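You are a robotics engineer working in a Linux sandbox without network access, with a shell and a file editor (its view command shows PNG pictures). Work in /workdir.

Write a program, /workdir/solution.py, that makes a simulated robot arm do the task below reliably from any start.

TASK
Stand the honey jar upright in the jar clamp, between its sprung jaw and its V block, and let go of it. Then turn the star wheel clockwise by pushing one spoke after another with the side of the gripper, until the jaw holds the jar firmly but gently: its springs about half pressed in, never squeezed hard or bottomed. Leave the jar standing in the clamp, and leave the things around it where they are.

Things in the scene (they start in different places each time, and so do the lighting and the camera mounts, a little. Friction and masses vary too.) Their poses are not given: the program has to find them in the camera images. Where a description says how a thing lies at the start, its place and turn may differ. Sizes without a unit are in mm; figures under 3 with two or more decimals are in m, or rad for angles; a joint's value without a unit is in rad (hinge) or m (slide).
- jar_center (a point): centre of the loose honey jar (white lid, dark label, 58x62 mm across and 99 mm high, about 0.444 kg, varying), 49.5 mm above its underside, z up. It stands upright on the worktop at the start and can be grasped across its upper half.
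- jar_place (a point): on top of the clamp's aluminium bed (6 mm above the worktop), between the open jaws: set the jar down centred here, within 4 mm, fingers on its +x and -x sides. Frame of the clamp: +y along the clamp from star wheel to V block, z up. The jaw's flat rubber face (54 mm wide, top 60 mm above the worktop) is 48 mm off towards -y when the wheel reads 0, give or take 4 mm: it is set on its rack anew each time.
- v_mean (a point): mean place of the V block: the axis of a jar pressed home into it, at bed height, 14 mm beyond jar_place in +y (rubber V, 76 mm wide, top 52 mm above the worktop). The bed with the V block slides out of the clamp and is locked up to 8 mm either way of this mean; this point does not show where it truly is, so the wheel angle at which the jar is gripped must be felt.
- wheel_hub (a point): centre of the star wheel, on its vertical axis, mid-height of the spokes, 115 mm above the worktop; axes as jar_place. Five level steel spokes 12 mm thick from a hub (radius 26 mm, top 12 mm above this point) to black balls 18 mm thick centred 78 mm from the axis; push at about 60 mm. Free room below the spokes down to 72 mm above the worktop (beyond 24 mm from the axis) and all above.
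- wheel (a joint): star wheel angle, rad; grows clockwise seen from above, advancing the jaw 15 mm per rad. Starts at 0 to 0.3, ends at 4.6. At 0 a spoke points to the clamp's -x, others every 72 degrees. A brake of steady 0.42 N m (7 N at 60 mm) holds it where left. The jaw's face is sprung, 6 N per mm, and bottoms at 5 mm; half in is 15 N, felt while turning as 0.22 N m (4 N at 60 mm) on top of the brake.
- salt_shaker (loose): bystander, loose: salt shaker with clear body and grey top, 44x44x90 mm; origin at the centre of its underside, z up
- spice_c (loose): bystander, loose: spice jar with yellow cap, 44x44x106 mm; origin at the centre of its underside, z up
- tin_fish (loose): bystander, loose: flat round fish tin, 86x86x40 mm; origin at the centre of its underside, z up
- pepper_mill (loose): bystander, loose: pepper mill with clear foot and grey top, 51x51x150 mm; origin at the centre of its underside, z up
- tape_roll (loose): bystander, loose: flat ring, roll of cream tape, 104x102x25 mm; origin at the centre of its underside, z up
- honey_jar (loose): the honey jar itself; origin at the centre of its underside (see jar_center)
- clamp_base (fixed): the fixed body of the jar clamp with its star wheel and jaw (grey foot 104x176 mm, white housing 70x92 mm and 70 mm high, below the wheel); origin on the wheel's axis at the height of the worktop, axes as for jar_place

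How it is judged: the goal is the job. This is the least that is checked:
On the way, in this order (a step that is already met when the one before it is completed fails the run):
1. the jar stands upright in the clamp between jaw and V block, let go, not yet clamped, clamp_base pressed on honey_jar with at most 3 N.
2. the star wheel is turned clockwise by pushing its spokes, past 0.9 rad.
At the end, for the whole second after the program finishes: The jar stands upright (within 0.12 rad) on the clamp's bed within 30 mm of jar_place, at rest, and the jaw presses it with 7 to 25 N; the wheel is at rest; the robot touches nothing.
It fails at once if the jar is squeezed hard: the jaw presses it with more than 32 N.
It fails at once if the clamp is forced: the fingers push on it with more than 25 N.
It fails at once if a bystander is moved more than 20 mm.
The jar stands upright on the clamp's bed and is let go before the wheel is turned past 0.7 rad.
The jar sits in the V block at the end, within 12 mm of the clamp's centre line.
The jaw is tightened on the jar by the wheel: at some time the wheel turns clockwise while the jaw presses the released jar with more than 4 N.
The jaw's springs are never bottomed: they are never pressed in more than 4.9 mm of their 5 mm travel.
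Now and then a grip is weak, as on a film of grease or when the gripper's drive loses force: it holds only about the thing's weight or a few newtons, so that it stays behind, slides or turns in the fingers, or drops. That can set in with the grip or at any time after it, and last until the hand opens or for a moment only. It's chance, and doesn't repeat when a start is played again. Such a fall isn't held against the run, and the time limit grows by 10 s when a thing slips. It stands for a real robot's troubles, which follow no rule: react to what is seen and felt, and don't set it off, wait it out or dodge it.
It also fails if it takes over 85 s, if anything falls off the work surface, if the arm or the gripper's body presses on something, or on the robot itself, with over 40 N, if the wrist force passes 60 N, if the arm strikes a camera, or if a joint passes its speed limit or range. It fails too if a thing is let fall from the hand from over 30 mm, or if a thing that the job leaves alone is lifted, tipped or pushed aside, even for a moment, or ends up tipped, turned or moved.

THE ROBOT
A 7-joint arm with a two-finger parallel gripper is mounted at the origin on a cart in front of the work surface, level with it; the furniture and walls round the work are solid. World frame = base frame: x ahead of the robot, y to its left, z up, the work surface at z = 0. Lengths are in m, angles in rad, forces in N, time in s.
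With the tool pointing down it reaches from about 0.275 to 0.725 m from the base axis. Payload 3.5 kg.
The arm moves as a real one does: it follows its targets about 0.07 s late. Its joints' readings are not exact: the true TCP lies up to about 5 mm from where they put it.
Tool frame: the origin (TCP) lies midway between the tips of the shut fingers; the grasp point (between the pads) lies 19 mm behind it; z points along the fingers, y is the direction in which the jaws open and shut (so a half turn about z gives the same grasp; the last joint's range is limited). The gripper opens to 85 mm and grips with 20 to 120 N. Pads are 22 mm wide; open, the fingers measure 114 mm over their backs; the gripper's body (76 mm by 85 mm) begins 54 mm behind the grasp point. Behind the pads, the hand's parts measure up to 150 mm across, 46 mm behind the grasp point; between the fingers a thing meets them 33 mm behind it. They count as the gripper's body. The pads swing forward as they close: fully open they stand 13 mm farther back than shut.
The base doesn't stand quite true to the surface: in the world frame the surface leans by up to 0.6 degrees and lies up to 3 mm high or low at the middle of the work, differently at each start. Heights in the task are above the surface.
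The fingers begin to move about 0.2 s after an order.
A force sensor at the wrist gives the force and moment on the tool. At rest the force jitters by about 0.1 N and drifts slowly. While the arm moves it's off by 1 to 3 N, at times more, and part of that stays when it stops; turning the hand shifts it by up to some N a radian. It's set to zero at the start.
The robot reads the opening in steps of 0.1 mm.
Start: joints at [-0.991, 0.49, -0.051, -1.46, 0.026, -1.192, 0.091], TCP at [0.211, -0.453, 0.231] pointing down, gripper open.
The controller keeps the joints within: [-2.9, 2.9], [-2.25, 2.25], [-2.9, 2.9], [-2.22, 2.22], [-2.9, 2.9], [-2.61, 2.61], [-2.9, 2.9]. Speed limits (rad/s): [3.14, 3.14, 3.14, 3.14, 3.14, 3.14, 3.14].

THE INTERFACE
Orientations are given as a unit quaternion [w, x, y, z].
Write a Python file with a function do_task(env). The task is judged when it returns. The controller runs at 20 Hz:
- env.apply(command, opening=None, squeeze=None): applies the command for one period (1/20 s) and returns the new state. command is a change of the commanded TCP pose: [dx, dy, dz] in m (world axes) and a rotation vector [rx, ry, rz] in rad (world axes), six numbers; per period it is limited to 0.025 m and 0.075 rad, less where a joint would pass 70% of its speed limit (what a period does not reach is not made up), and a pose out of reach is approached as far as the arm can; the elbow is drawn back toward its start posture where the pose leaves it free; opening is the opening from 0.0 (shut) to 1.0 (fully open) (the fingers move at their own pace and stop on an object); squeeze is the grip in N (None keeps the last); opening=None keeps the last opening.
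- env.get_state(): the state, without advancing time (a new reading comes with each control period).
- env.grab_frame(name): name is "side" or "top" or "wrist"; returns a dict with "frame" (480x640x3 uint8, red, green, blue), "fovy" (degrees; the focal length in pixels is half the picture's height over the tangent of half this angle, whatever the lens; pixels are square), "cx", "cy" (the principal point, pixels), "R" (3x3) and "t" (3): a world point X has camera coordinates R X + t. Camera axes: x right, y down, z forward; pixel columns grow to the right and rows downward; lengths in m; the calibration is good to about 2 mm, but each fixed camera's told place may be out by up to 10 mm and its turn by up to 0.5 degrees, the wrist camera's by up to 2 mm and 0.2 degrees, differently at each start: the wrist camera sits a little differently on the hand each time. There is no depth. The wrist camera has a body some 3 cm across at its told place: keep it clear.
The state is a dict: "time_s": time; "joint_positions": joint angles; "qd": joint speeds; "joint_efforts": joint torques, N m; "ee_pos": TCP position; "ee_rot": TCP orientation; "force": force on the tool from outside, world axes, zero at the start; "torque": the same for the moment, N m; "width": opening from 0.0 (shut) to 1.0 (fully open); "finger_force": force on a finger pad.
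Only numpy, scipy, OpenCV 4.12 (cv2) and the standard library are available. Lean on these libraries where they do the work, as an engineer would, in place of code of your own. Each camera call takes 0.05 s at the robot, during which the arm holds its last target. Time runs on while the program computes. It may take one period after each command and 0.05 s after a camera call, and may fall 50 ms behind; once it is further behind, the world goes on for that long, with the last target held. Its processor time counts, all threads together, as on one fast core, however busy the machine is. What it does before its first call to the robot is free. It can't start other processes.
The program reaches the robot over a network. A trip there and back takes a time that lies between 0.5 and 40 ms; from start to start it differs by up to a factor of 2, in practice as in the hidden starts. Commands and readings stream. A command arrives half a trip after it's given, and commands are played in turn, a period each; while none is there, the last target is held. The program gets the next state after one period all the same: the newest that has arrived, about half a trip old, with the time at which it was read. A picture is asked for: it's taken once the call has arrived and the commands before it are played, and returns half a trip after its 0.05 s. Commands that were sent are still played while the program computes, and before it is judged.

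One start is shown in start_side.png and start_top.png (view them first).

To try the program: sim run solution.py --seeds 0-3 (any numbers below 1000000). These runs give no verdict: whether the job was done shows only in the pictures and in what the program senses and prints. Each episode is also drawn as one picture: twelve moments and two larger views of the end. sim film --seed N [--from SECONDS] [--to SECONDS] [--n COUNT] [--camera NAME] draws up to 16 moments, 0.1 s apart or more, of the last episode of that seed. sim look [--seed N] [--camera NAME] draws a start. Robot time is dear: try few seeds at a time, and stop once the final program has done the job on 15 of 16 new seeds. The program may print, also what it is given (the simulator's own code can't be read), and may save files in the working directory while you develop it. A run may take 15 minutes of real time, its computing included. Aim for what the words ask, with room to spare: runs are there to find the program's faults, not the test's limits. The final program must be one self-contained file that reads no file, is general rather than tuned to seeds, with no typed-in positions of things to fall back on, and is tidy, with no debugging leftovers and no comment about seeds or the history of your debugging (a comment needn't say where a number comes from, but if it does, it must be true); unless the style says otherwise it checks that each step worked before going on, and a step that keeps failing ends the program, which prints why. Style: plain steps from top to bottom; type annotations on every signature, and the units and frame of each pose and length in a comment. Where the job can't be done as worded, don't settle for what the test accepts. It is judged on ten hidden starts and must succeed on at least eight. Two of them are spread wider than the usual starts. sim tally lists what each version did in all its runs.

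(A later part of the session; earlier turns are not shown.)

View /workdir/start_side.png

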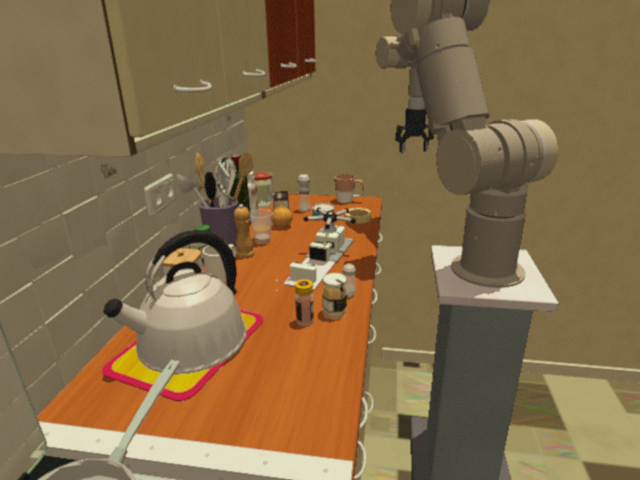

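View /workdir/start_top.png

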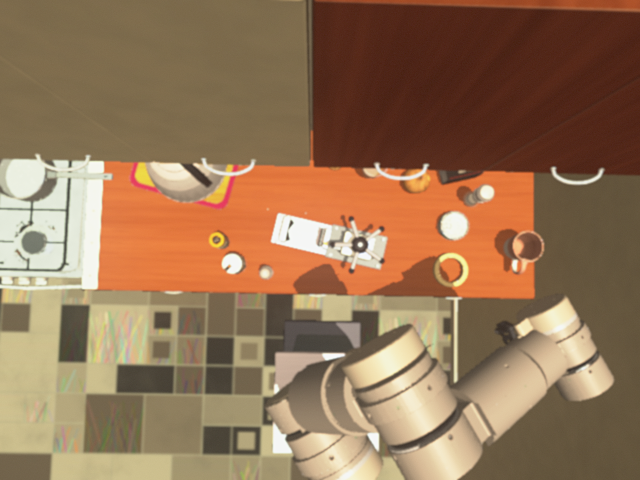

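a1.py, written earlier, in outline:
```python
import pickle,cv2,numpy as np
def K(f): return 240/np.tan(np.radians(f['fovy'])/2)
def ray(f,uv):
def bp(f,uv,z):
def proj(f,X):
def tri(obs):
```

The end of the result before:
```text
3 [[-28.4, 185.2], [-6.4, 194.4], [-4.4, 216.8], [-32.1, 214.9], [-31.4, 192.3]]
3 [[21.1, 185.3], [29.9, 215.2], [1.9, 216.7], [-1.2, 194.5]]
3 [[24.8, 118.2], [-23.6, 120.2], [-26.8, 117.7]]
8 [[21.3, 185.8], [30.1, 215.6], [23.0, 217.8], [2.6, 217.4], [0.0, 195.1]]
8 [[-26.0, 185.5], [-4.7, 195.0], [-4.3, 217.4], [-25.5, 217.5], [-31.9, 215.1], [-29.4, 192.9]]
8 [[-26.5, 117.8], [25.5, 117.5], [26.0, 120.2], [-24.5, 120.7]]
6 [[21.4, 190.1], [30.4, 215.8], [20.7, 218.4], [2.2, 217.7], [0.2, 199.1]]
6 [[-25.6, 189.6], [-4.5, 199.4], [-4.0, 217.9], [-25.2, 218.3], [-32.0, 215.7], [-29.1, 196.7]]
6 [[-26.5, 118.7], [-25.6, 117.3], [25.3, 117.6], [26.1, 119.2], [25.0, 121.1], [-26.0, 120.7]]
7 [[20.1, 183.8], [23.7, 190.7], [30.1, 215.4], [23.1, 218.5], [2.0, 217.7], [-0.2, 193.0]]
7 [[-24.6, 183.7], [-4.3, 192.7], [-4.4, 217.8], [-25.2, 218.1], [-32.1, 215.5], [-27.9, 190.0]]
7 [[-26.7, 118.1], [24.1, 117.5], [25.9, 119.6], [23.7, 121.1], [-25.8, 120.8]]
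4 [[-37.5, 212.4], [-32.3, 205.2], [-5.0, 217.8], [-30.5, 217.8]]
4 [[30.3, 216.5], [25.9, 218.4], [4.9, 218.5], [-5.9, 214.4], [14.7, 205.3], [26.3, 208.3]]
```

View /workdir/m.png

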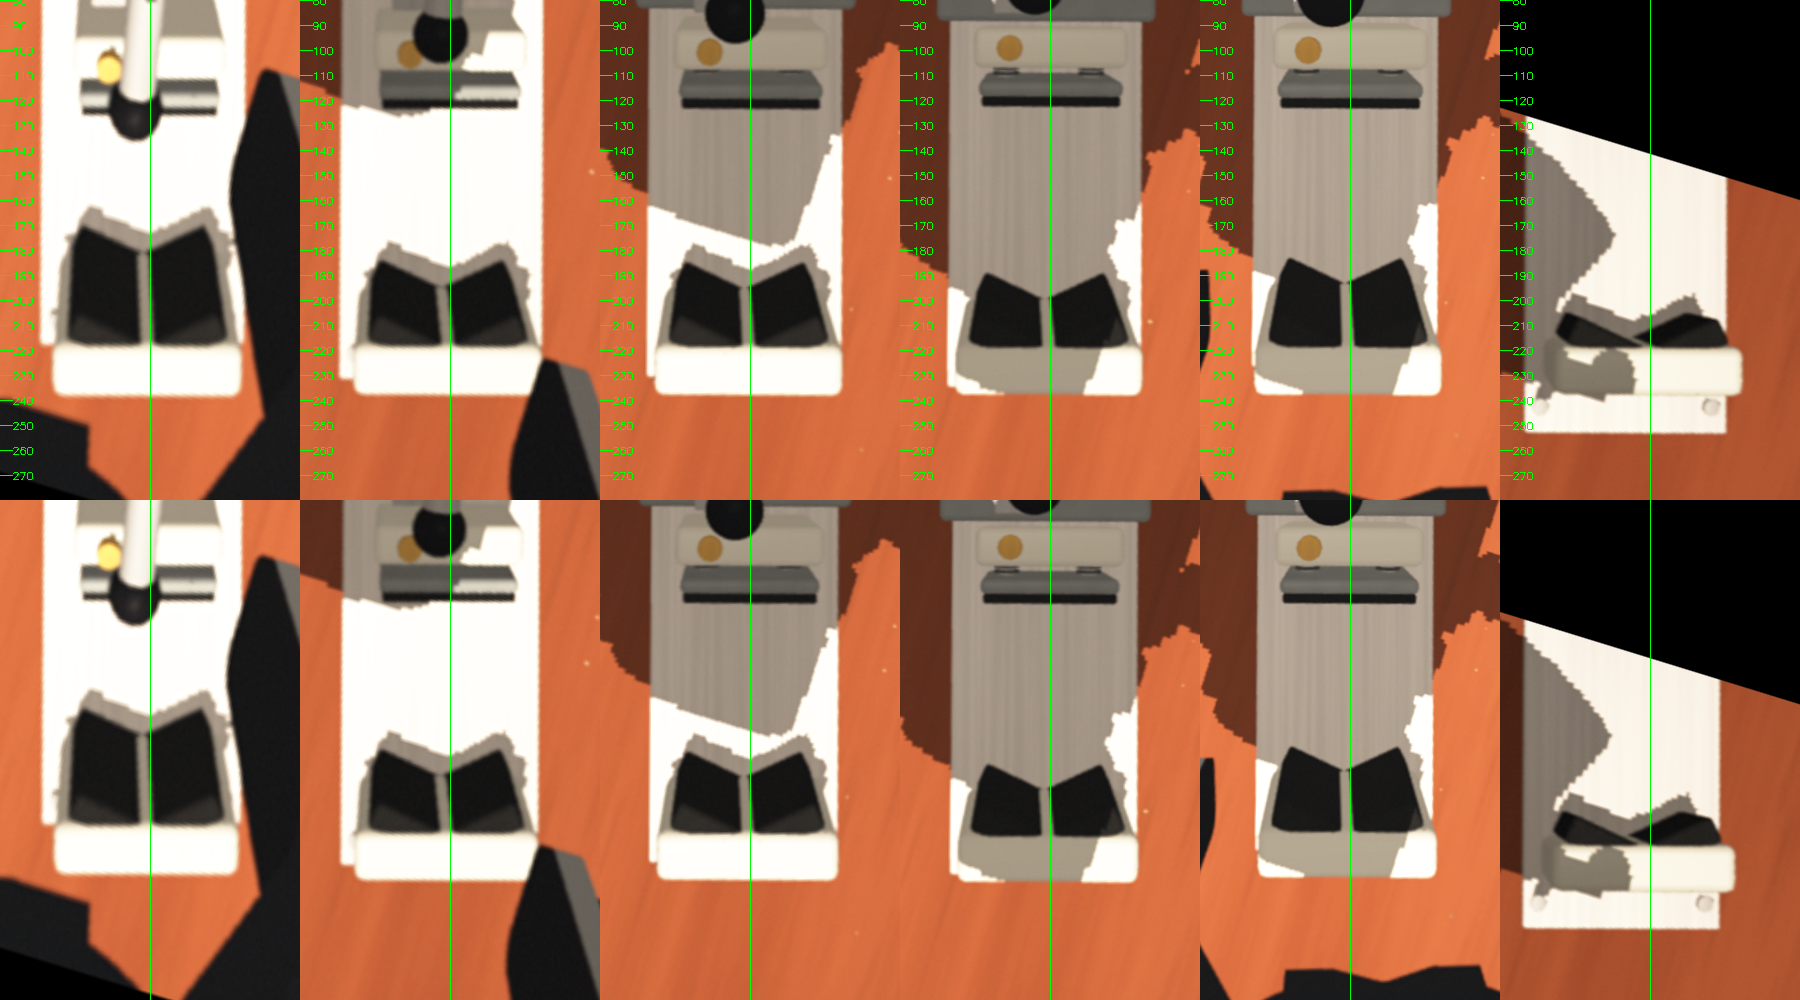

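```bash
cd /workdir; cat > a3.py <<'E'
from a1 import *
from scipy.spatial.transform import Rotation as Ro
import itertools
q=np.array([l['joint_positions'] for l in log]);p=np.array([l['ee_pos'] for l in log])
R=Ro.identity(len(q));cols=[]
for i,(ax,sg) in enumerate(zip('zyzyzyz',[1,1,1,-1,1,-1,1])):
    R=R*Ro.from_euler(ax,sg*q[:,i])
    if ax=='z':cols.append(R.as_matrix()[:,:,2].ravel())
A=np.array(cols).T;x=np.linalg.lstsq(A,p.ravel(),rcond=None)[0];print(x,np.abs(A@x-p.ravel()).max())
cv2.imwrite('m.png',cv2.resize(np.hstack([fr[0]['frame'],fr[1]['frame']])[...,::-1],None,fx=1.5,fy=1.5))
E
python3 a3.py; for s in $(seq 8 23); do sim look --seed $s --camera top >/dev/null; done; ls pics
```

View /workdir/m.png

```text
[7.1491 0.4398 0.3124 7.1905] 0.08140278516979044
film_2_0.png
look_1.png
look_10.png
look_11.png
look_12.png
look_13.png
look_14.png
look_15.png
look_16.png
look_17.png
look_18.png
look_19.png
look_2.png
look_20.png
look_21.png
look_22.png
look_23.png
look_24.png
look_25.png
look_3.png
look_4.png
look_5.png
look_6.png
look_7.png
look_8.png
look_9.png
```

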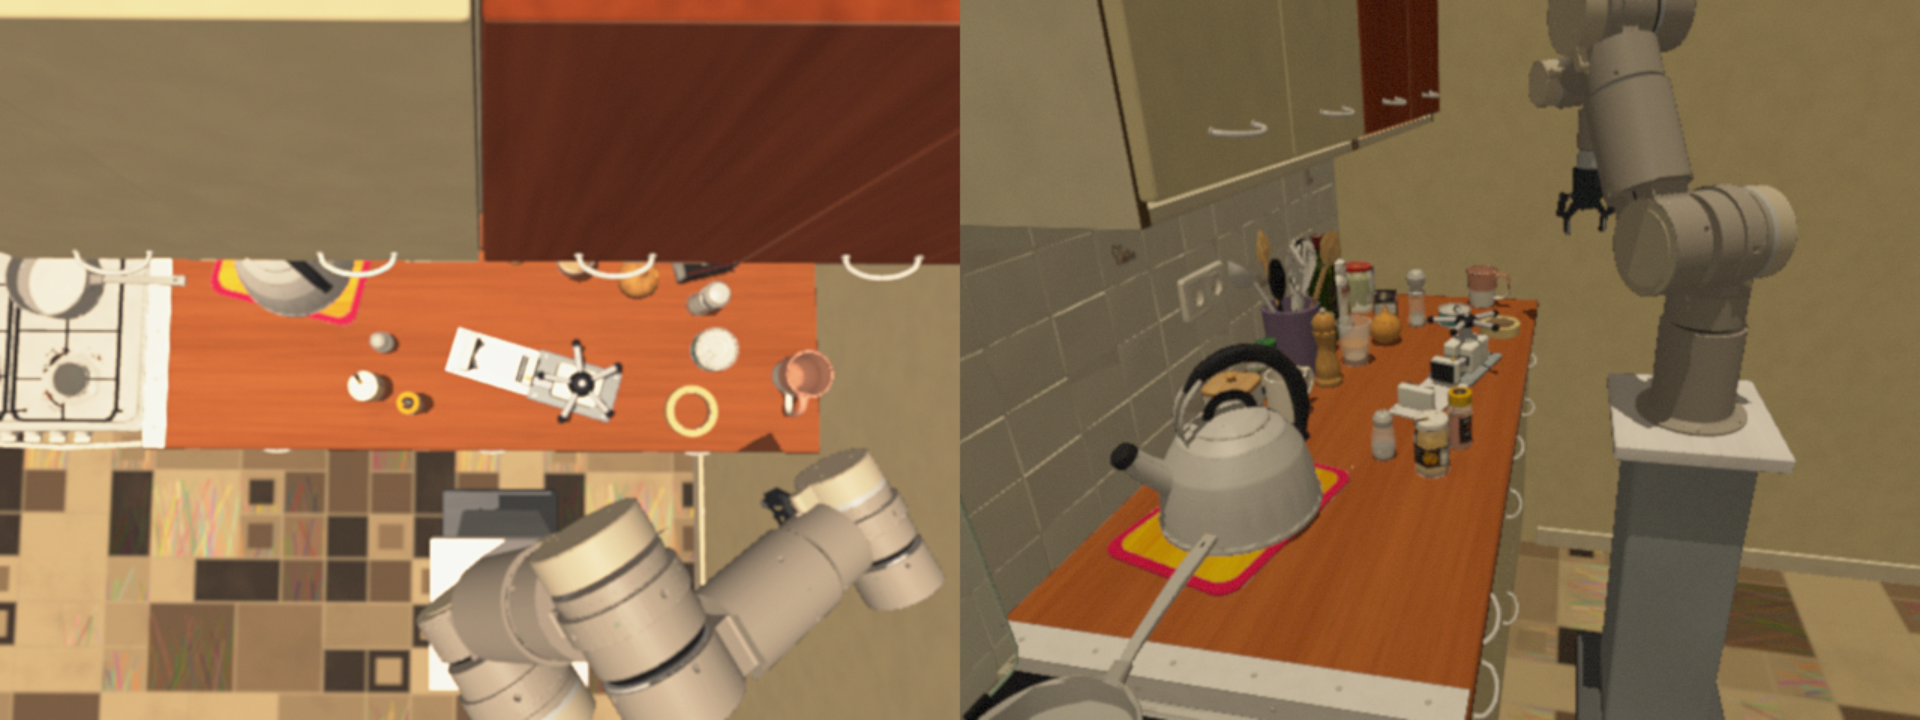

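```bash
cd /workdir; cat > a3.py <<'E'
from a1 import *
for n,a,b in [('h1',(112,275),(1215,131)),('h2',(357,275),(1323,112)),('h3',(615,277),(1385,102)),('wrist end',(830,470),(1538,82))]:
    print(n,*tri([(fr[0],np.array(a)/1.5),(fr[1],(np.array(b)-[960,0])/1.5)]))
print(bp(fr[0],np.array((797,487))/1.5,.55),bp(fr[0],np.array((862,450))/1.5,.55),bp(fr[0],np.array((937,578))/1.5,.55),bp(fr[0],np.array((872,610))/1.5,.55))
ims=[cv2.imread(f'pics/look_{i}.png')[140:320,100:560] for i in range(10,26)]
cv2.imwrite('m.png',np.vstack([np.hstack(ims[i:i+4]) for i in range(0,16,4)]))
E
python3 a3.py
```

View /workdir/m.png

```text
h1 [0.6062 0.5536 0.5549] [array([-4.5, -7. ]), array([10.2,  3.6])]
h2 [0.6075 0.2247 0.553 ] [array([-2.8, -7.6]), array([7.2, 1.6])]
h3 [ 0.6056 -0.1203  0.5495] [array([-1.9, -7.8]), array([5.5, 0.7])]
wrist end [ 0.3394 -0.3867  0.5785] [array([-0.1, -1. ]), array([ 0.6, -0.1])]
[ 0.3134 -0.3567  0.55  ] [ 0.3612 -0.4429  0.55  ] [ 0.1974 -0.533   0.55  ] [ 0.157  -0.4479  0.55  ]
```

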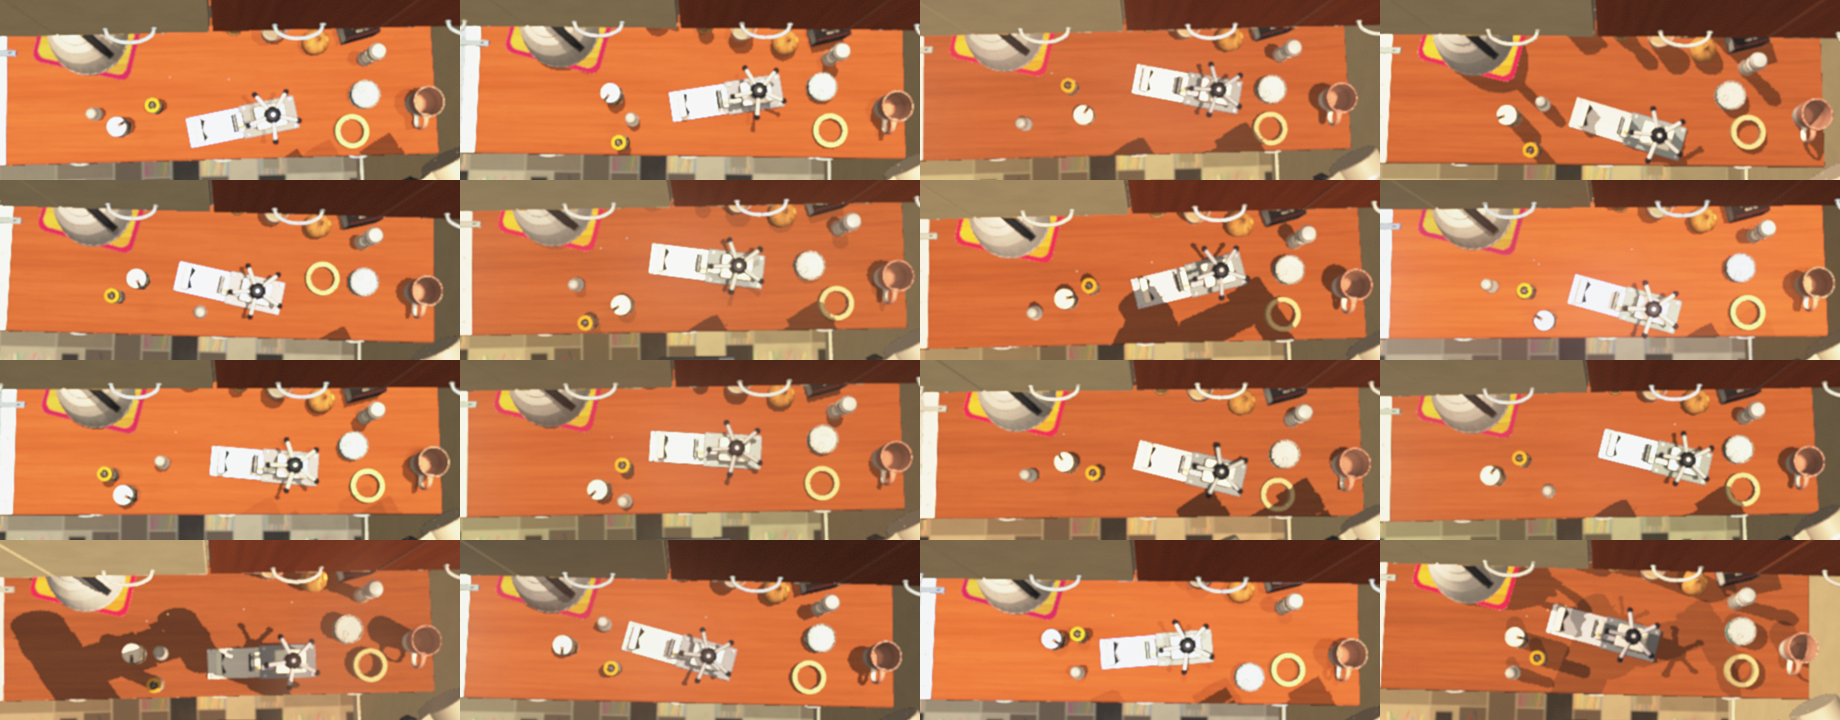

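```bash
cd /workdir; cat > solution.py <<'E'
"""Stand the honey jar in the jar clamp, then tighten the clamp by pushing its star wheel.

Units are m, rad, N, N m and s throughout. Frames:
  world  the robot's base frame, z up.
  clamp  origin on the wheel's axis at worktop height, +y towards the V block, z up.
  tool   origin at the TCP, z along the fingers, y across the jaws, wrist camera on its +x side.
The hand always points down; its "yaw" is the world heading of tool x.
"""
from dataclasses import dataclass, replace
from typing import Any, Callable

import cv2
import numpy as np
from scipy import ndimage, optimize, sparse
from scipy.sparse.csgraph import dijkstra
from scipy.spatial.transform import Rotation

Array = np.ndarray

# The jar (m).
JAR_HEIGHT = 0.099
JAR_RADIUS = 0.031
LID_RADIUS = 0.028

# The clamp (m, clamp frame, unless noted).
WHEEL_Z = 0.115
BALL_CIRCLE = 0.078
BALL_RADIUS = 0.009
SPOKE_RADIUS = 0.006
SPOKE_STEP = 2 * np.pi / 5  # rad
BED_Z = 0.006
BED_HALF_WIDTH = 0.038
JAW_TOP_Z = 0.060
V_TOP_Z = 0.052
PLACE_Y = 0.168  # jar_place
V_DEPTH = 0.013  # from the rubber V's back edge to its tips
V_SEAT = 0.063  # from that back edge to the jaw's face when it just meets the seated jar
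JAW_LEAD = 0.015  # m per rad of the wheel
JAW_SPRING = 6000.0  # N/m
JAW_FORCE = 15.0  # N, springs half in

# The hand (m, unless noted; heights are the TCP's above the worktop).
PERIOD = 0.05  # s
FULL_OPENING = 0.085
PAD_HALF_WIDTH = 0.011  # tool x
CAMERA_OFFSET = 0.084  # tool x
TRAVEL_Z = 0.20  # above everything loose on the worktop
TRAVEL_MAX_X = 0.50  # world x up to which the wrist clears the wall cabinets at TRAVEL_Z
LOW_MAX_X = 0.585  # the same with the hand at CLEAR_Z or lower
CLEAR_Z = 0.14  # above the jar and the wheel
GRASP_Z = 0.058
SQUEEZE = 50.0  # N
LOW_LIFT = 0.016  # jar's underside above the worktop: over the bed
HIGH_LIFT = 0.125  # the same: over the jar's neighbours
PUSH_Z = 0.101
PUSH_RADIUS = 0.057  # from the wheel's axis, along the spoke


class StepFailed(Exception):
    """A step did not work; the message says why."""


@dataclass(frozen=True)
class Frame:
    """A level frame."""

    origin: Array  # m, world
    yaw: float = 0.0  # rad, about world z

    def turn(self, vectors: Any) -> Array:
        """Vectors (..., 3) in this frame's axes, in world axes."""
        return np.asarray(vectors) @ Rotation.from_euler("z", self.yaw).as_matrix().T

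    def to_world(self, x: Any, y: Any, z: Any) -> Array:
        """World points (..., 3) from coordinates in this frame, which are broadcast; m."""
        return self.origin + self.turn(np.stack(np.broadcast_arrays(x, y, z), axis=-1))

    def to_local(self, points: Array) -> Array:
        """World points (..., 3) in this frame; m."""
        return (points - self.origin) @ Rotation.from_euler("z", self.yaw).as_matrix()


WORLD = Frame(np.zeros(3))


@dataclass(frozen=True)
class Clamp:
    """The clamp as measured before the wheel is touched."""

    frame: Frame
    wheel: float  # rad, clockwise
    jaw_y: float  # m, clamp frame: the jaw's face
    v_back_y: float  # m, clamp frame: back edge of the rubber V


def heading(angle: Any) -> Array:
    """Level unit vectors (..., 3) at the given angles (rad) about z."""
    return np.stack([np.cos(angle), np.sin(angle), np.zeros_like(angle)], axis=-1)


def wrap(angle: Any, period: float = 2 * np.pi) -> Any:
    """The angle (rad) brought within half a period of zero."""
    return (angle + period / 2) % period - period / 2


def at_height(point: Array, z: float) -> Array:
    """The point with its height replaced; m, world."""
    return np.array([point[0], point[1], z])


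def yaw_across(frame: Frame) -> float:
    """Hand yaw (rad, world) with the fingers on the clamp's +x and -x sides, camera to the wheel."""
    return wrap(frame.yaw - np.pi / 2)


# ---------------------------------------------------------------------------------------- seeing


@dataclass(frozen=True)
class Picture:
    """A camera picture; a world point X (m) has camera coordinates R X + t."""

    rgb: Array
    focal: float  # pixels
    centre: Array  # pixels: column, row
    R: Array
    t: Array

    @staticmethod
    def take(env: Any, camera: str) -> "Picture":
        shot = env.grab_frame(camera)
        rgb = np.asarray(shot["frame"], np.float32)
        focal = len(rgb) / 2 / np.tan(np.radians(shot["fovy"]) / 2)
        return Picture(rgb, focal, np.array([shot["cx"], shot["cy"]]), np.array(shot["R"]), np.array(shot["t"]))

    def eye(self) -> Array:
        """The camera's position; m, world."""
        return -self.R.T @ self.t

    def colours(self, points: Array) -> Array:
        """The colours seen at a (rows, columns, 3) array of points; m, world."""
        seen = points @ self.R.T + self.t
        pixels = (seen[..., :2] / seen[..., 2:] * self.focal + self.centre).astype(np.float32)
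        return cv2.remap(self.rgb, pixels, None, cv2.INTER_LINEAR, borderMode=cv2.BORDER_REPLICATE)


def paleness(rgb: Array) -> Array:
    """1 for white and grey, about 0.3 for the worktop, in light and in shade alike."""
    return 1 - cv2.cvtColor(rgb, cv2.COLOR_RGB2HSV)[..., 1]


def brightness(rgb: Array) -> Array:
    """Logarithmic, and capped so that only the rims of black things are strong edges."""
    return np.log(np.clip(rgb.max(axis=-1), 20, 150))


def is_worktop(rgb: Array) -> Array:
    """Where the colour is the worktop's orange."""
    hue, saturation, _ = cv2.split(cv2.cvtColor(rgb, cv2.COLOR_RGB2HSV))
    return (hue > 8) & (hue < 30) & (saturation > 0.48)


def find_edges(picture: Picture, measure: Callable[[Array], Array], points: Array, normals: Array,
               reach: float) -> Array:
    """Move each point along its normal, by up to reach, to where measure rises most; m, world."""
    offsets = np.arange(-reach, reach, 0.0001)
    lines = points[:, None] + offsets[:, None] * np.broadcast_to(normals, points.shape)[:, None]
    rise = ndimage.gaussian_filter1d(measure(picture.colours(lines)), 5, axis=1, order=1, mode="nearest")
    return lines[np.arange(len(points)), rise.argmax(axis=1)]


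def work_area(z: float) -> Array:
    """A 2 mm grid of points at height z over the worktop within the arm's reach; m, world."""
    return WORLD.to_world(np.arange(0.22, 0.76, 0.002)[:, None], np.arange(-0.6, 0.6, 0.002), z)


def spot_wheel(picture: Picture, grid: Array) -> tuple[Array, float]:
    """Roughly, on a 2 mm grid at spoke height: the hub (m, world) and a spoke's heading (rad, world)."""
    rgb = picture.colours(grid)
    dark = (np.clip((130 - rgb.max(axis=-1)) / 60, 0, 1) * ~is_worktop(rgb)).astype(np.float32)
    x, y = np.mgrid[-45:46, -45:46] * 0.002
    matches = []
    for spoke in np.arange(0, SPOKE_STEP, SPOKE_STEP / 18):
        shape = 0.5 * (np.abs(np.hypot(x, y) - 0.016) < 0.008)
        for ball in BALL_CIRCLE * heading(spoke + SPOKE_STEP * np.arange(5)):
            shape[np.hypot(x - ball[0], y - ball[1]) < BALL_RADIUS] = 1
        scores = cv2.matchTemplate(dark, shape.astype(np.float32), cv2.TM_CCOEFF_NORMED)
        _, score, _, (column, row) = cv2.minMaxLoc(scores)
        matches.append((score, row + 45, column + 45, spoke))
    score, row, column, spoke = max(matches)
    print("DBG wheel score", round(score, 2))
    if score < 0.35:
        raise StepFailed("the star wheel is not to be seen")
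    return grid[row, column], spoke


def spot_clamp(top: Picture) -> Frame:
    """The clamp's frame, roughly: the wheel, and the direction in which the bed leaves it."""
    origin = at_height(spot_wheel(top, work_area(WHEEL_Z))[0], 0.0)
    x, y = np.linspace(-0.06, 0.06, 25)[:, None], np.linspace(0.10, 0.23, 20)  # m, clamp frame
    sign = np.where(np.abs(x) < BED_HALF_WIDTH, 1, -1)
    frames = [Frame(origin, yaw) for yaw in np.arange(-np.pi, np.pi, 0.02)]
    return max(frames, key=lambda f: np.sum(sign * ~is_worktop(top.colours(f.to_world(x, y, BED_Z)))))


def spot_lids(top: Picture, clamp: Frame) -> list[Array]:
    """Roughly, the three pale discs off the clamp that look most like the lid, best first; m, world."""
    grid = work_area(JAR_HEIGHT)
    pale = np.clip((paleness(top.colours(grid)) - 0.45) / 0.25, 0, 1)
    radius = np.hypot(*np.mgrid[-22:23, -22:23] * 0.002)
    rim, outside = np.abs(radius - (LID_RADIUS - 0.005)) < 0.004, np.abs(radius - (LID_RADIUS + 0.009)) < 0.005
    scores = cv2.filter2D(pale, -1, rim / rim.sum() - outside / outside.sum())
    scores *= cv2.blur(pale, (15, 15))
    local = clamp.to_local(grid)
    scores[(np.abs(local[..., 0]) < 0.05) & (np.abs(local[..., 1] - 0.08) < 0.18)] = 0
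    lids = []
    for _ in range(3):
        lids.append(grid[np.unravel_index(scores.argmax(), scores.shape)])
        scores[np.linalg.norm(grid - lids[-1], axis=-1) < 0.05] = 0
    return lids


def measure_wheel(picture: Picture, rough_hub: Array) -> tuple[Array, float]:
    """Fit the five balls' outlines: the hub (m, world) and a spoke's heading (rad, world)."""
    span = np.arange(-0.13, 0.13, 0.002)
    hub, spoke = spot_wheel(picture, Frame(rough_hub).to_world(span[:, None], span, 0.0))
    pose = np.append(hub, spoke)
    ball_angles = np.repeat(SPOKE_STEP * np.arange(5), 25)
    outer_side = np.tile(np.linspace(-2.1, 2.1, 25), 5)  # rad about each ball, clear of its spoke

    def balls(wheel_pose: Array) -> Array:
        return wheel_pose[:3] + BALL_CIRCLE * heading(wheel_pose[3] + ball_angles)

    def unit(vectors: Array) -> Array:
        return vectors / np.linalg.norm(vectors, axis=1, keepdims=True)

    for reach in (0.007, 0.003, 0.002):
        sight = unit(balls(pose) - picture.eye())
        normals = unit(np.cross(sight, np.cross(heading(pose[3] + ball_angles + outer_side), sight)))
        rims = find_edges(picture, brightness, balls(pose) + BALL_RADIUS * normals, normals, reach)
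        rays = unit(rims - picture.eye())
        fit = optimize.least_squares(
            lambda p: 1000 * (np.linalg.norm(np.cross(balls(p) - picture.eye(), rays), axis=1) - BALL_RADIUS),
            pose, loss="soft_l1", f_scale=0.3)  # residuals in mm
        pose = fit.x
    print("DBG wheel fit", pose.round(4), np.mean(np.abs(fit.fun) < 1))
    if np.mean(np.abs(fit.fun) < 1) < 0.6:
        raise StepFailed("the star wheel's balls are not where they should be")
    return pose[:3], pose[3]


def wheel_reading(frame: Frame, spoke: float, expected: float) -> float:
    """The wheel angle (rad, clockwise) nearest the expected one, from a spoke's world heading (rad)."""
    return expected + wrap(frame.yaw + np.pi - spoke - expected, SPOKE_STEP)


def measure_bed(picture: Picture, frame: Frame, spoke: float) -> Clamp:
    """Refine the clamp's yaw on the bed's sides, then find the jaw's face and the V along it."""
    along = np.linspace(0.14, 0.185, 15)  # m, clamp frame
    for reach in (0.018, 0.004):
        sides = [find_edges(picture, paleness, frame.to_world(side * BED_HALF_WIDTH, along, BED_Z),
                            frame.turn([-side, 0, 0]), reach) for side in (-1, 1)]
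        left, right = (np.median(frame.to_local(side)[:, 0]) for side in sides)
        frame = replace(frame, yaw=frame.yaw - (left + right) / 2 / along.mean())
    wheel = wheel_reading(frame, spoke, 0.15)

    def rubber_end(near_y: float, z: float) -> float:
        across = np.concatenate([np.linspace(-0.021, -0.008, 8), np.linspace(0.008, 0.021, 8)])
        edge = find_edges(picture, brightness, frame.to_world(across, near_y, z), frame.turn([0, 1, 0]), 0.014)
        low, middle, high = np.percentile(frame.to_local(edge)[:, 1], [25, 50, 75])
        if high - low > 0.002:
            raise StepFailed("the clamp's rubber faces are not to be seen")
        return middle

    print("DBG bed width", round(right - left, 4))
    if abs(right - left - 2 * BED_HALF_WIDTH) > 0.008:
        raise StepFailed("the clamp's bed is not to be seen")
    return Clamp(frame, wheel, rubber_end(PLACE_Y - 0.048 + JAW_LEAD * wheel, JAW_TOP_Z),
                 rubber_end(PLACE_Y + 0.014 + V_SEAT - JAR_RADIUS, V_TOP_Z))


def measure_lid(picture: Picture, rough: Array) -> Array | None:
    """The centre of the upright jar's lid near a rough one of the right height, if there; m, world."""
    span = np.arange(-0.075, 0.075, 0.0005)
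    grid = Frame(rough).to_world(span[:, None], span, 0.0)
    rgb = cv2.GaussianBlur(picture.colours(grid), (0, 0), 1.5)
    layers = np.dstack([3 * paleness(rgb), np.log(rgb.max(axis=-1) + 10)])
    along_x, along_y = np.gradient(layers, axis=(0, 1))
    # Edge directions as doubled angles, so that the rim counts whichever side of it is lighter.
    edges = np.sum((along_x + 1j * along_y) ** 2, axis=-1)
    edges /= np.abs(edges) + 0.02 ** 2
    x, y = np.mgrid[-70:71, -70:71] * 0.0005
    rim = (np.abs(np.hypot(x, y) - LID_RADIUS) < 0.0008) * np.exp(2j * np.arctan2(y, x))
    rim /= np.abs(rim).sum()
    scores = cv2.filter2D(edges.real, -1, rim.real) + cv2.filter2D(edges.imag, -1, rim.imag)
    disc = np.hypot(x, y) < LID_RADIUS - 0.002
    pale_share = cv2.filter2D((paleness(rgb) > 0.6).astype(np.float32), -1, disc / disc.sum())
    scores[(pale_share < 0.85) | (np.linalg.norm(grid - rough, axis=-1) > 0.045)] = 0
    _, score, _, (column, row) = cv2.minMaxLoc(scores)
    print("DBG lid", round(score, 2), grid[row, column].round(4), pale_share[row, column])
    return grid[row, column] if score > 0.4 else None
E
cat > t1.py <<'E'
import pickle,time
from solution import *
log,fr=pickle.load(open('d/p1.pkl','rb'))
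class E:
    def __init__(s,f):s.f=f
    def grab_frame(s,n):return s.f
P=lambda f:Picture.take(E(f),'')
if __name__=='__main__':
  out=[]
  for i in list(range(1,9))+list(range(10,26)):
    top=P(dict(fr[0],frame=cv2.imread(f'pics/look_{i}.png')[...,::-1]));t=time.process_time()
    c=spot_clamp(top);L=spot_lids(top,c);t=time.process_time()-t
    rgb=top.colours(work_area(.1));im=rgb.copy();im[is_worktop(rgb)]*=.3;im=im.astype(np.uint8)
    px=lambda X:(int((X[1]+.6)/.002),int((X[0]-.22)/.002))
    cv2.line(im,px(c.origin),px(c.to_world(0,.2,0)),(0,255,0))
    for k,l in enumerate(L):cv2.circle(im,px(l),14,[(0,255,0),(0,0,255),(255,0,255)][k],1)
    out.append(im[30:250,50:530][::-1,::-1,::-1])
  print(t)
  cv2.imwrite('m.png',np.vstack([np.hstack(out[i:i+4]) for i in range(0,24,4)]))
  c=spot_clamp(P(fr[0]))
  for i in (9,2):hub,sp=measure_wheel(P(fr[i]),c.to_world(0,0,WHEEL_Z))
  for i in (3,6,7,8):print(measure_bed(P(fr[i]),Frame(hub-[0,0,WHEEL_Z],c.yaw),sp))
  for i in (4,5):measure_lid(P(fr[i]),np.array([.46,.29,.102]))
E
python3 t1.py | tr '\n' ';'
```

View /workdir/m.png

```text
DBG wheel score 1.0;DBG wheel score 1.0;DBG wheel score 1.0;DBG wheel score 0.62;DBG wheel score 0.82;DBG wheel score 1.0;DBG wheel score 1.0;DBG wheel score 0.92;DBG wheel score 1.0;DBG wheel score 1.0;DBG wheel score 1.0;DBG wheel score 1.0;DBG wheel score 1.0;DBG wheel score 1.0;DBG wheel score 1.0;DBG wheel score 1.0;DBG wheel score 1.0;DBG wheel score 1.0;DBG wheel score 0.87;DBG wheel score 1.0;DBG wheel score 1.0;DBG wheel score 1.0;DBG wheel score 0.77;DBG wheel score 1.0;0.15751155400000005;DBG wheel score 1.0;DBG wheel score 0.12;
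Traceback (most recent call last):
  File "/workdir/t1.py", line 21, in <module>
    for i in (9,2):hub,sp=measure_wheel(P(fr[i]),c.to_world(0,0,WHEEL_Z))
                          ~~~~~~~~~~~~~^^^^^^^^^^^^^^^^^^^^^^^^^^^^^^^^^^
  File "/workdir/solution.py", line 226, in measure_wheel
    hub, spoke = spot_wheel(picture, Frame(rough_hub).to_world(span[:, None], span, 0.0))
                 ~~~~~~~~~~^^^^^^^^^^^^^^^^^^^^^^^^^^^^^^^^^^^^^^^^^^^^^^^^^^^^^^^^^^^^^^
  File "/workdir/solution.py", line 193, in spot_wheel
    raise StepFailed("the star wheel is not to be seen")
solution.StepFailed: the star wheel is not to be seen
```

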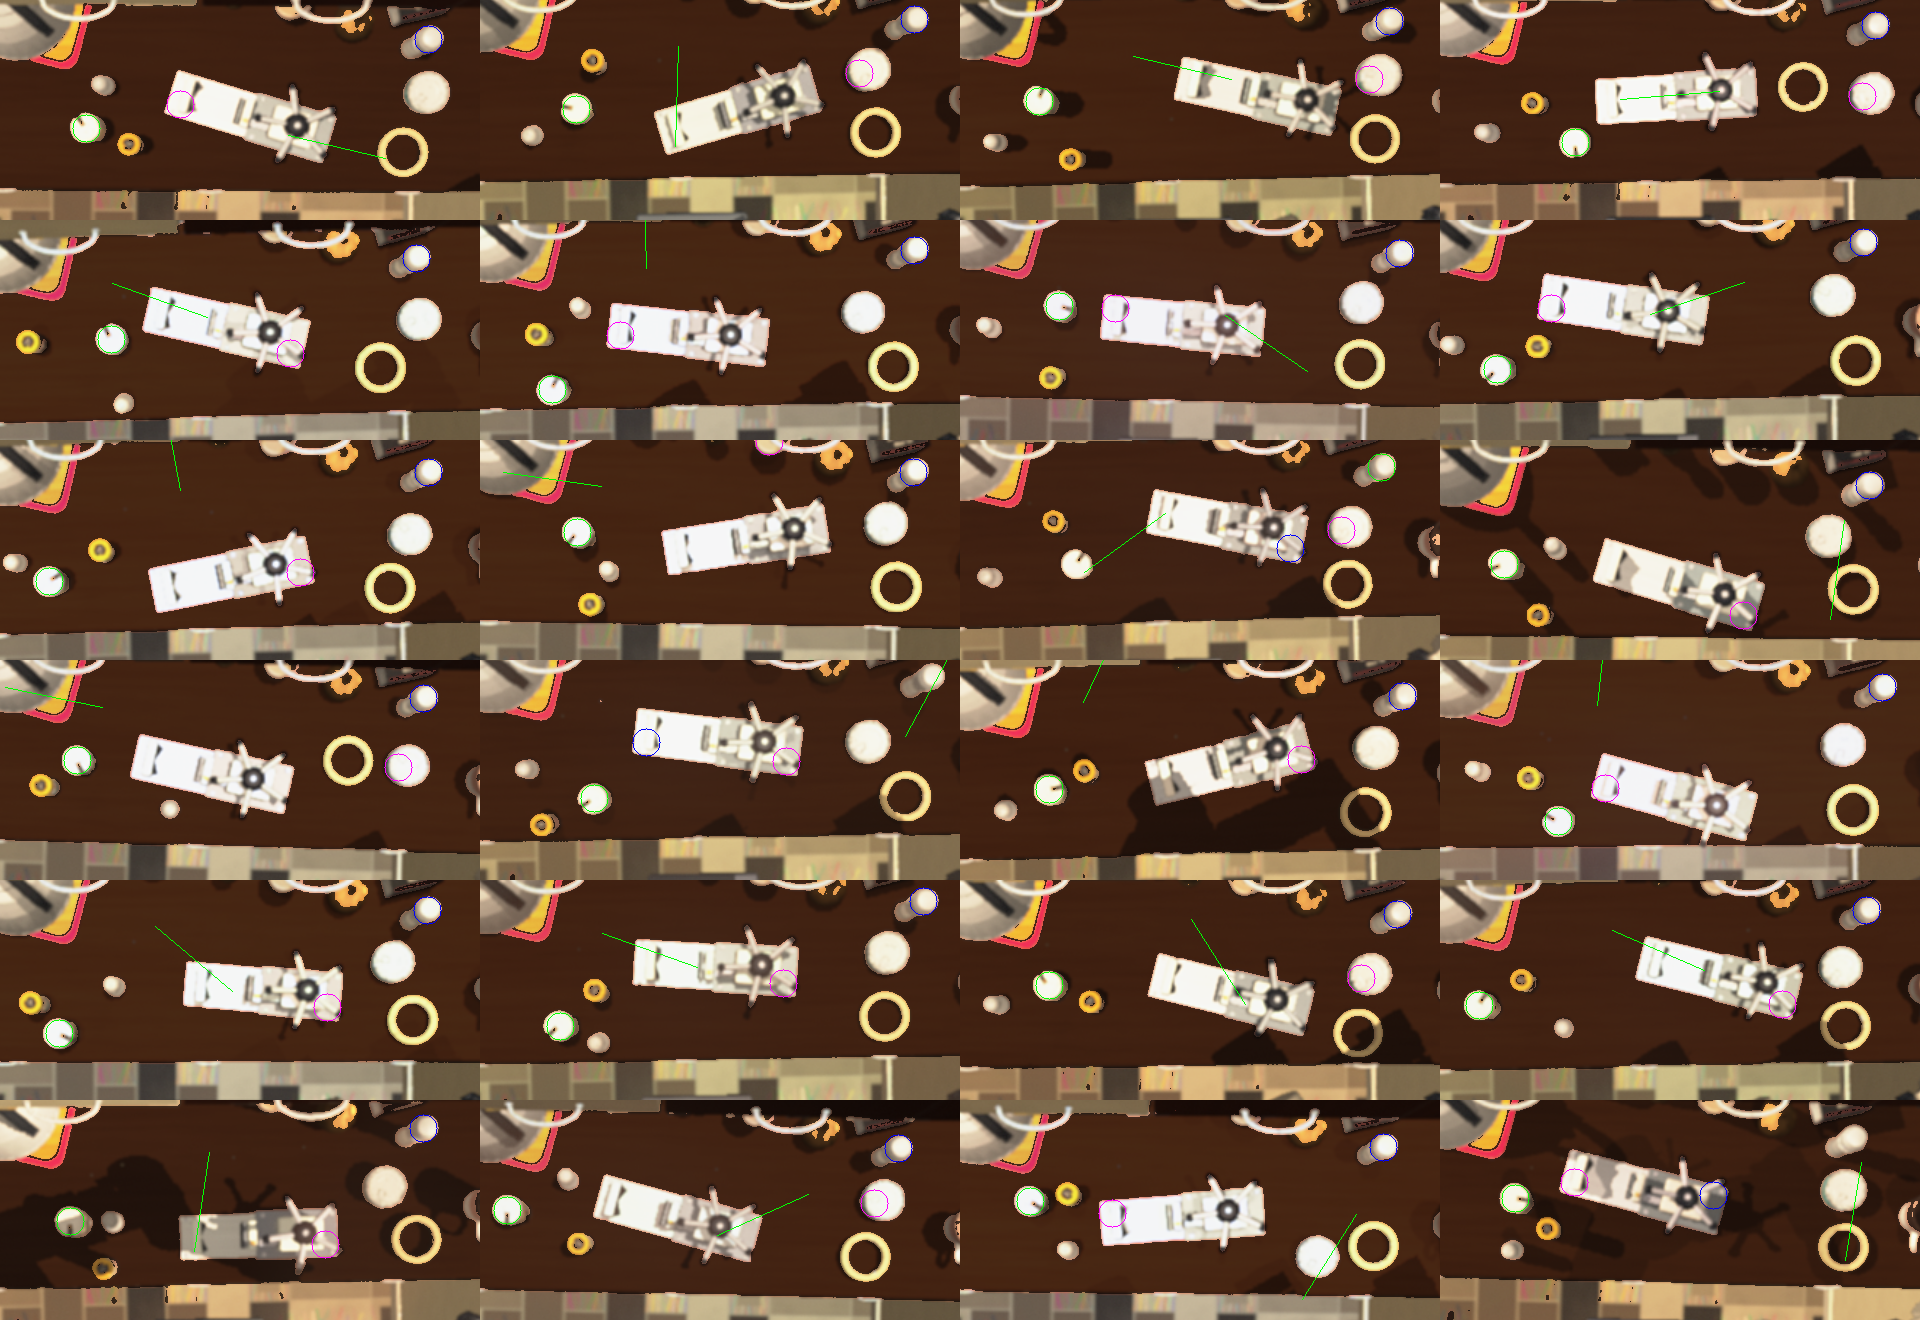

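```bash
cd /workdir; python3 - <<'E'
s=open('solution.py').read()
a=s.index('    rgb = picture.colours(grid)\n    dark');b=s.index('    score, row, column, spoke = max')
s=s[:a]+'''    rgb = picture.colours(grid)
    value = rgb.max(axis=-1) + 1
    dark = (1 - value / cv2.morphologyEx(value, cv2.MORPH_CLOSE, np.ones((31, 31)))) * ~is_worktop(rgb)
    x, y = np.mgrid[-49:50, -49:50] * 0.002
    radius = np.hypot(x, y)
    hub_contrast = contrast(dark, np.abs(radius - 0.016) < 0.007, np.abs(radius - 0.034) < 0.005)
    matches = []
    for spoke in np.arange(0, SPOKE_STEP, SPOKE_STEP / 18):
        to_ball = np.abs(radius * np.exp(1j * wrap(np.arctan2(y, x) - spoke, SPOKE_STEP)) - BALL_CIRCLE)
        ball_contrast = contrast(dark, to_ball < BALL_RADIUS, np.abs(to_ball - 0.015) < 0.004)
        _, score, _, (column, row) = cv2.minMaxLoc(np.sqrt(hub_contrast * ball_contrast))
        matches.append((score, row, column, spoke))
'''+s[b:]
s=s.replace('score < 0.35','score < 0.15')
s=s.replace('def find_edges','''def contrast(image: Array, inside: Array, outside: Array) -> Array:
    """At each pixel, by how much the image's mean under one mask exceeds that under the other."""
    return np.maximum(cv2.filter2D(image, -1, inside / inside.sum() - outside / outside.sum()), 0)


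def find_edges''')
s=s.replace('''    rim, outside = np.abs(radius - (LID_RADIUS - 0.005)) < 0.004, np.abs(radius - (LID_RADIUS + 0.009)) < 0.005
    scores = cv2.filter2D(pale, -1, rim / rim.sum() - outside / outside.sum())
''','''    scores = contrast(pale, np.abs(radius - LID_RADIUS + 0.005) < 0.004, np.abs(radius - LID_RADIUS - 0.009) < 0.005)
''')
open('solution.py','w').write(s)
E
python3 t1.py | tr '\n' ';'
```

View /workdir/m.png

```text
DBG wheel score 0.44;DBG wheel score 0.41;DBG wheel score 0.38;DBG wheel score 0.44;DBG wheel score 0.43;DBG wheel score 0.39;DBG wheel score 0.36;DBG wheel score 0.44;DBG wheel score 0.4;DBG wheel score 0.4;DBG wheel score 0.37;DBG wheel score 0.41;DBG wheel score 0.41;DBG wheel score 0.38;DBG wheel score 0.41;DBG wheel score 0.35;DBG wheel score 0.41;DBG wheel score 0.37;DBG wheel score 0.47;DBG wheel score 0.39;DBG wheel score 0.33;DBG wheel score 0.36;DBG wheel score 0.4;DBG wheel score 0.4;0.2734424069999992;DBG wheel score 0.44;DBG wheel score 0.6;DBG wheel fit [ 0.4606 -0.1341  0.1162  0.1162] 0.992;DBG wheel score 0.62;DBG wheel fit [ 0.4606 -0.1337  0.115   0.1167] 0.896;DBG bed width 0.0785;Clamp(frame=Frame(origin=array([ 4.60551003e-01, -1.33706803e-01, -3.45525042e-05]), yaw=np.float64(-0.30897726897440597)), wheel=np.float64(0.2026577430800379), jaw_y=np.float64(0.12013986614620051), v_back_y=np.float64(0.21884999999999988));DBG bed width 0.0765;Clamp(frame=Frame(origin=array([ 4.60551003e-01, -1.33706803e-01, -3.45525042e-05]), yaw=np.float64(-0.2957464997436365)), wheel=np.float64(0.21588851231080727), jaw_y=np.float64(0.12053832768466202), v_back_y=np.float64(0.21929999999999986));DBG bed width 0.0767;Clamp(frame=Frame(origin=array([ 4.60551003e-01, -1.33706803e-01, -3.45525042e-05]), yaw=np.float64(-0.29328496128209797)), wheel=np.float64(0.218350050772346), jaw_y=np.float64(0.12077525076158514), v_back_y=np.float64(0.21979999999999994));DBG bed width 0.0791;Clamp(frame=Frame(origin=array([ 4.60551003e-01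, -1.33706803e-01, -3.45525042e-05]), yaw=np.float64(-0.3043618843590214)), wheel=np.float64(0.20727312769542258), jaw_y=np.float64(0.12075909691543127), v_back_y=np.float64(0.2192499999999999));DBG lid 0.97 [0.457  0.2865 0.102 ] 0.9582009;DBG lid 0.9 [0.457  0.2845 0.102 ] 0.9557283;
```

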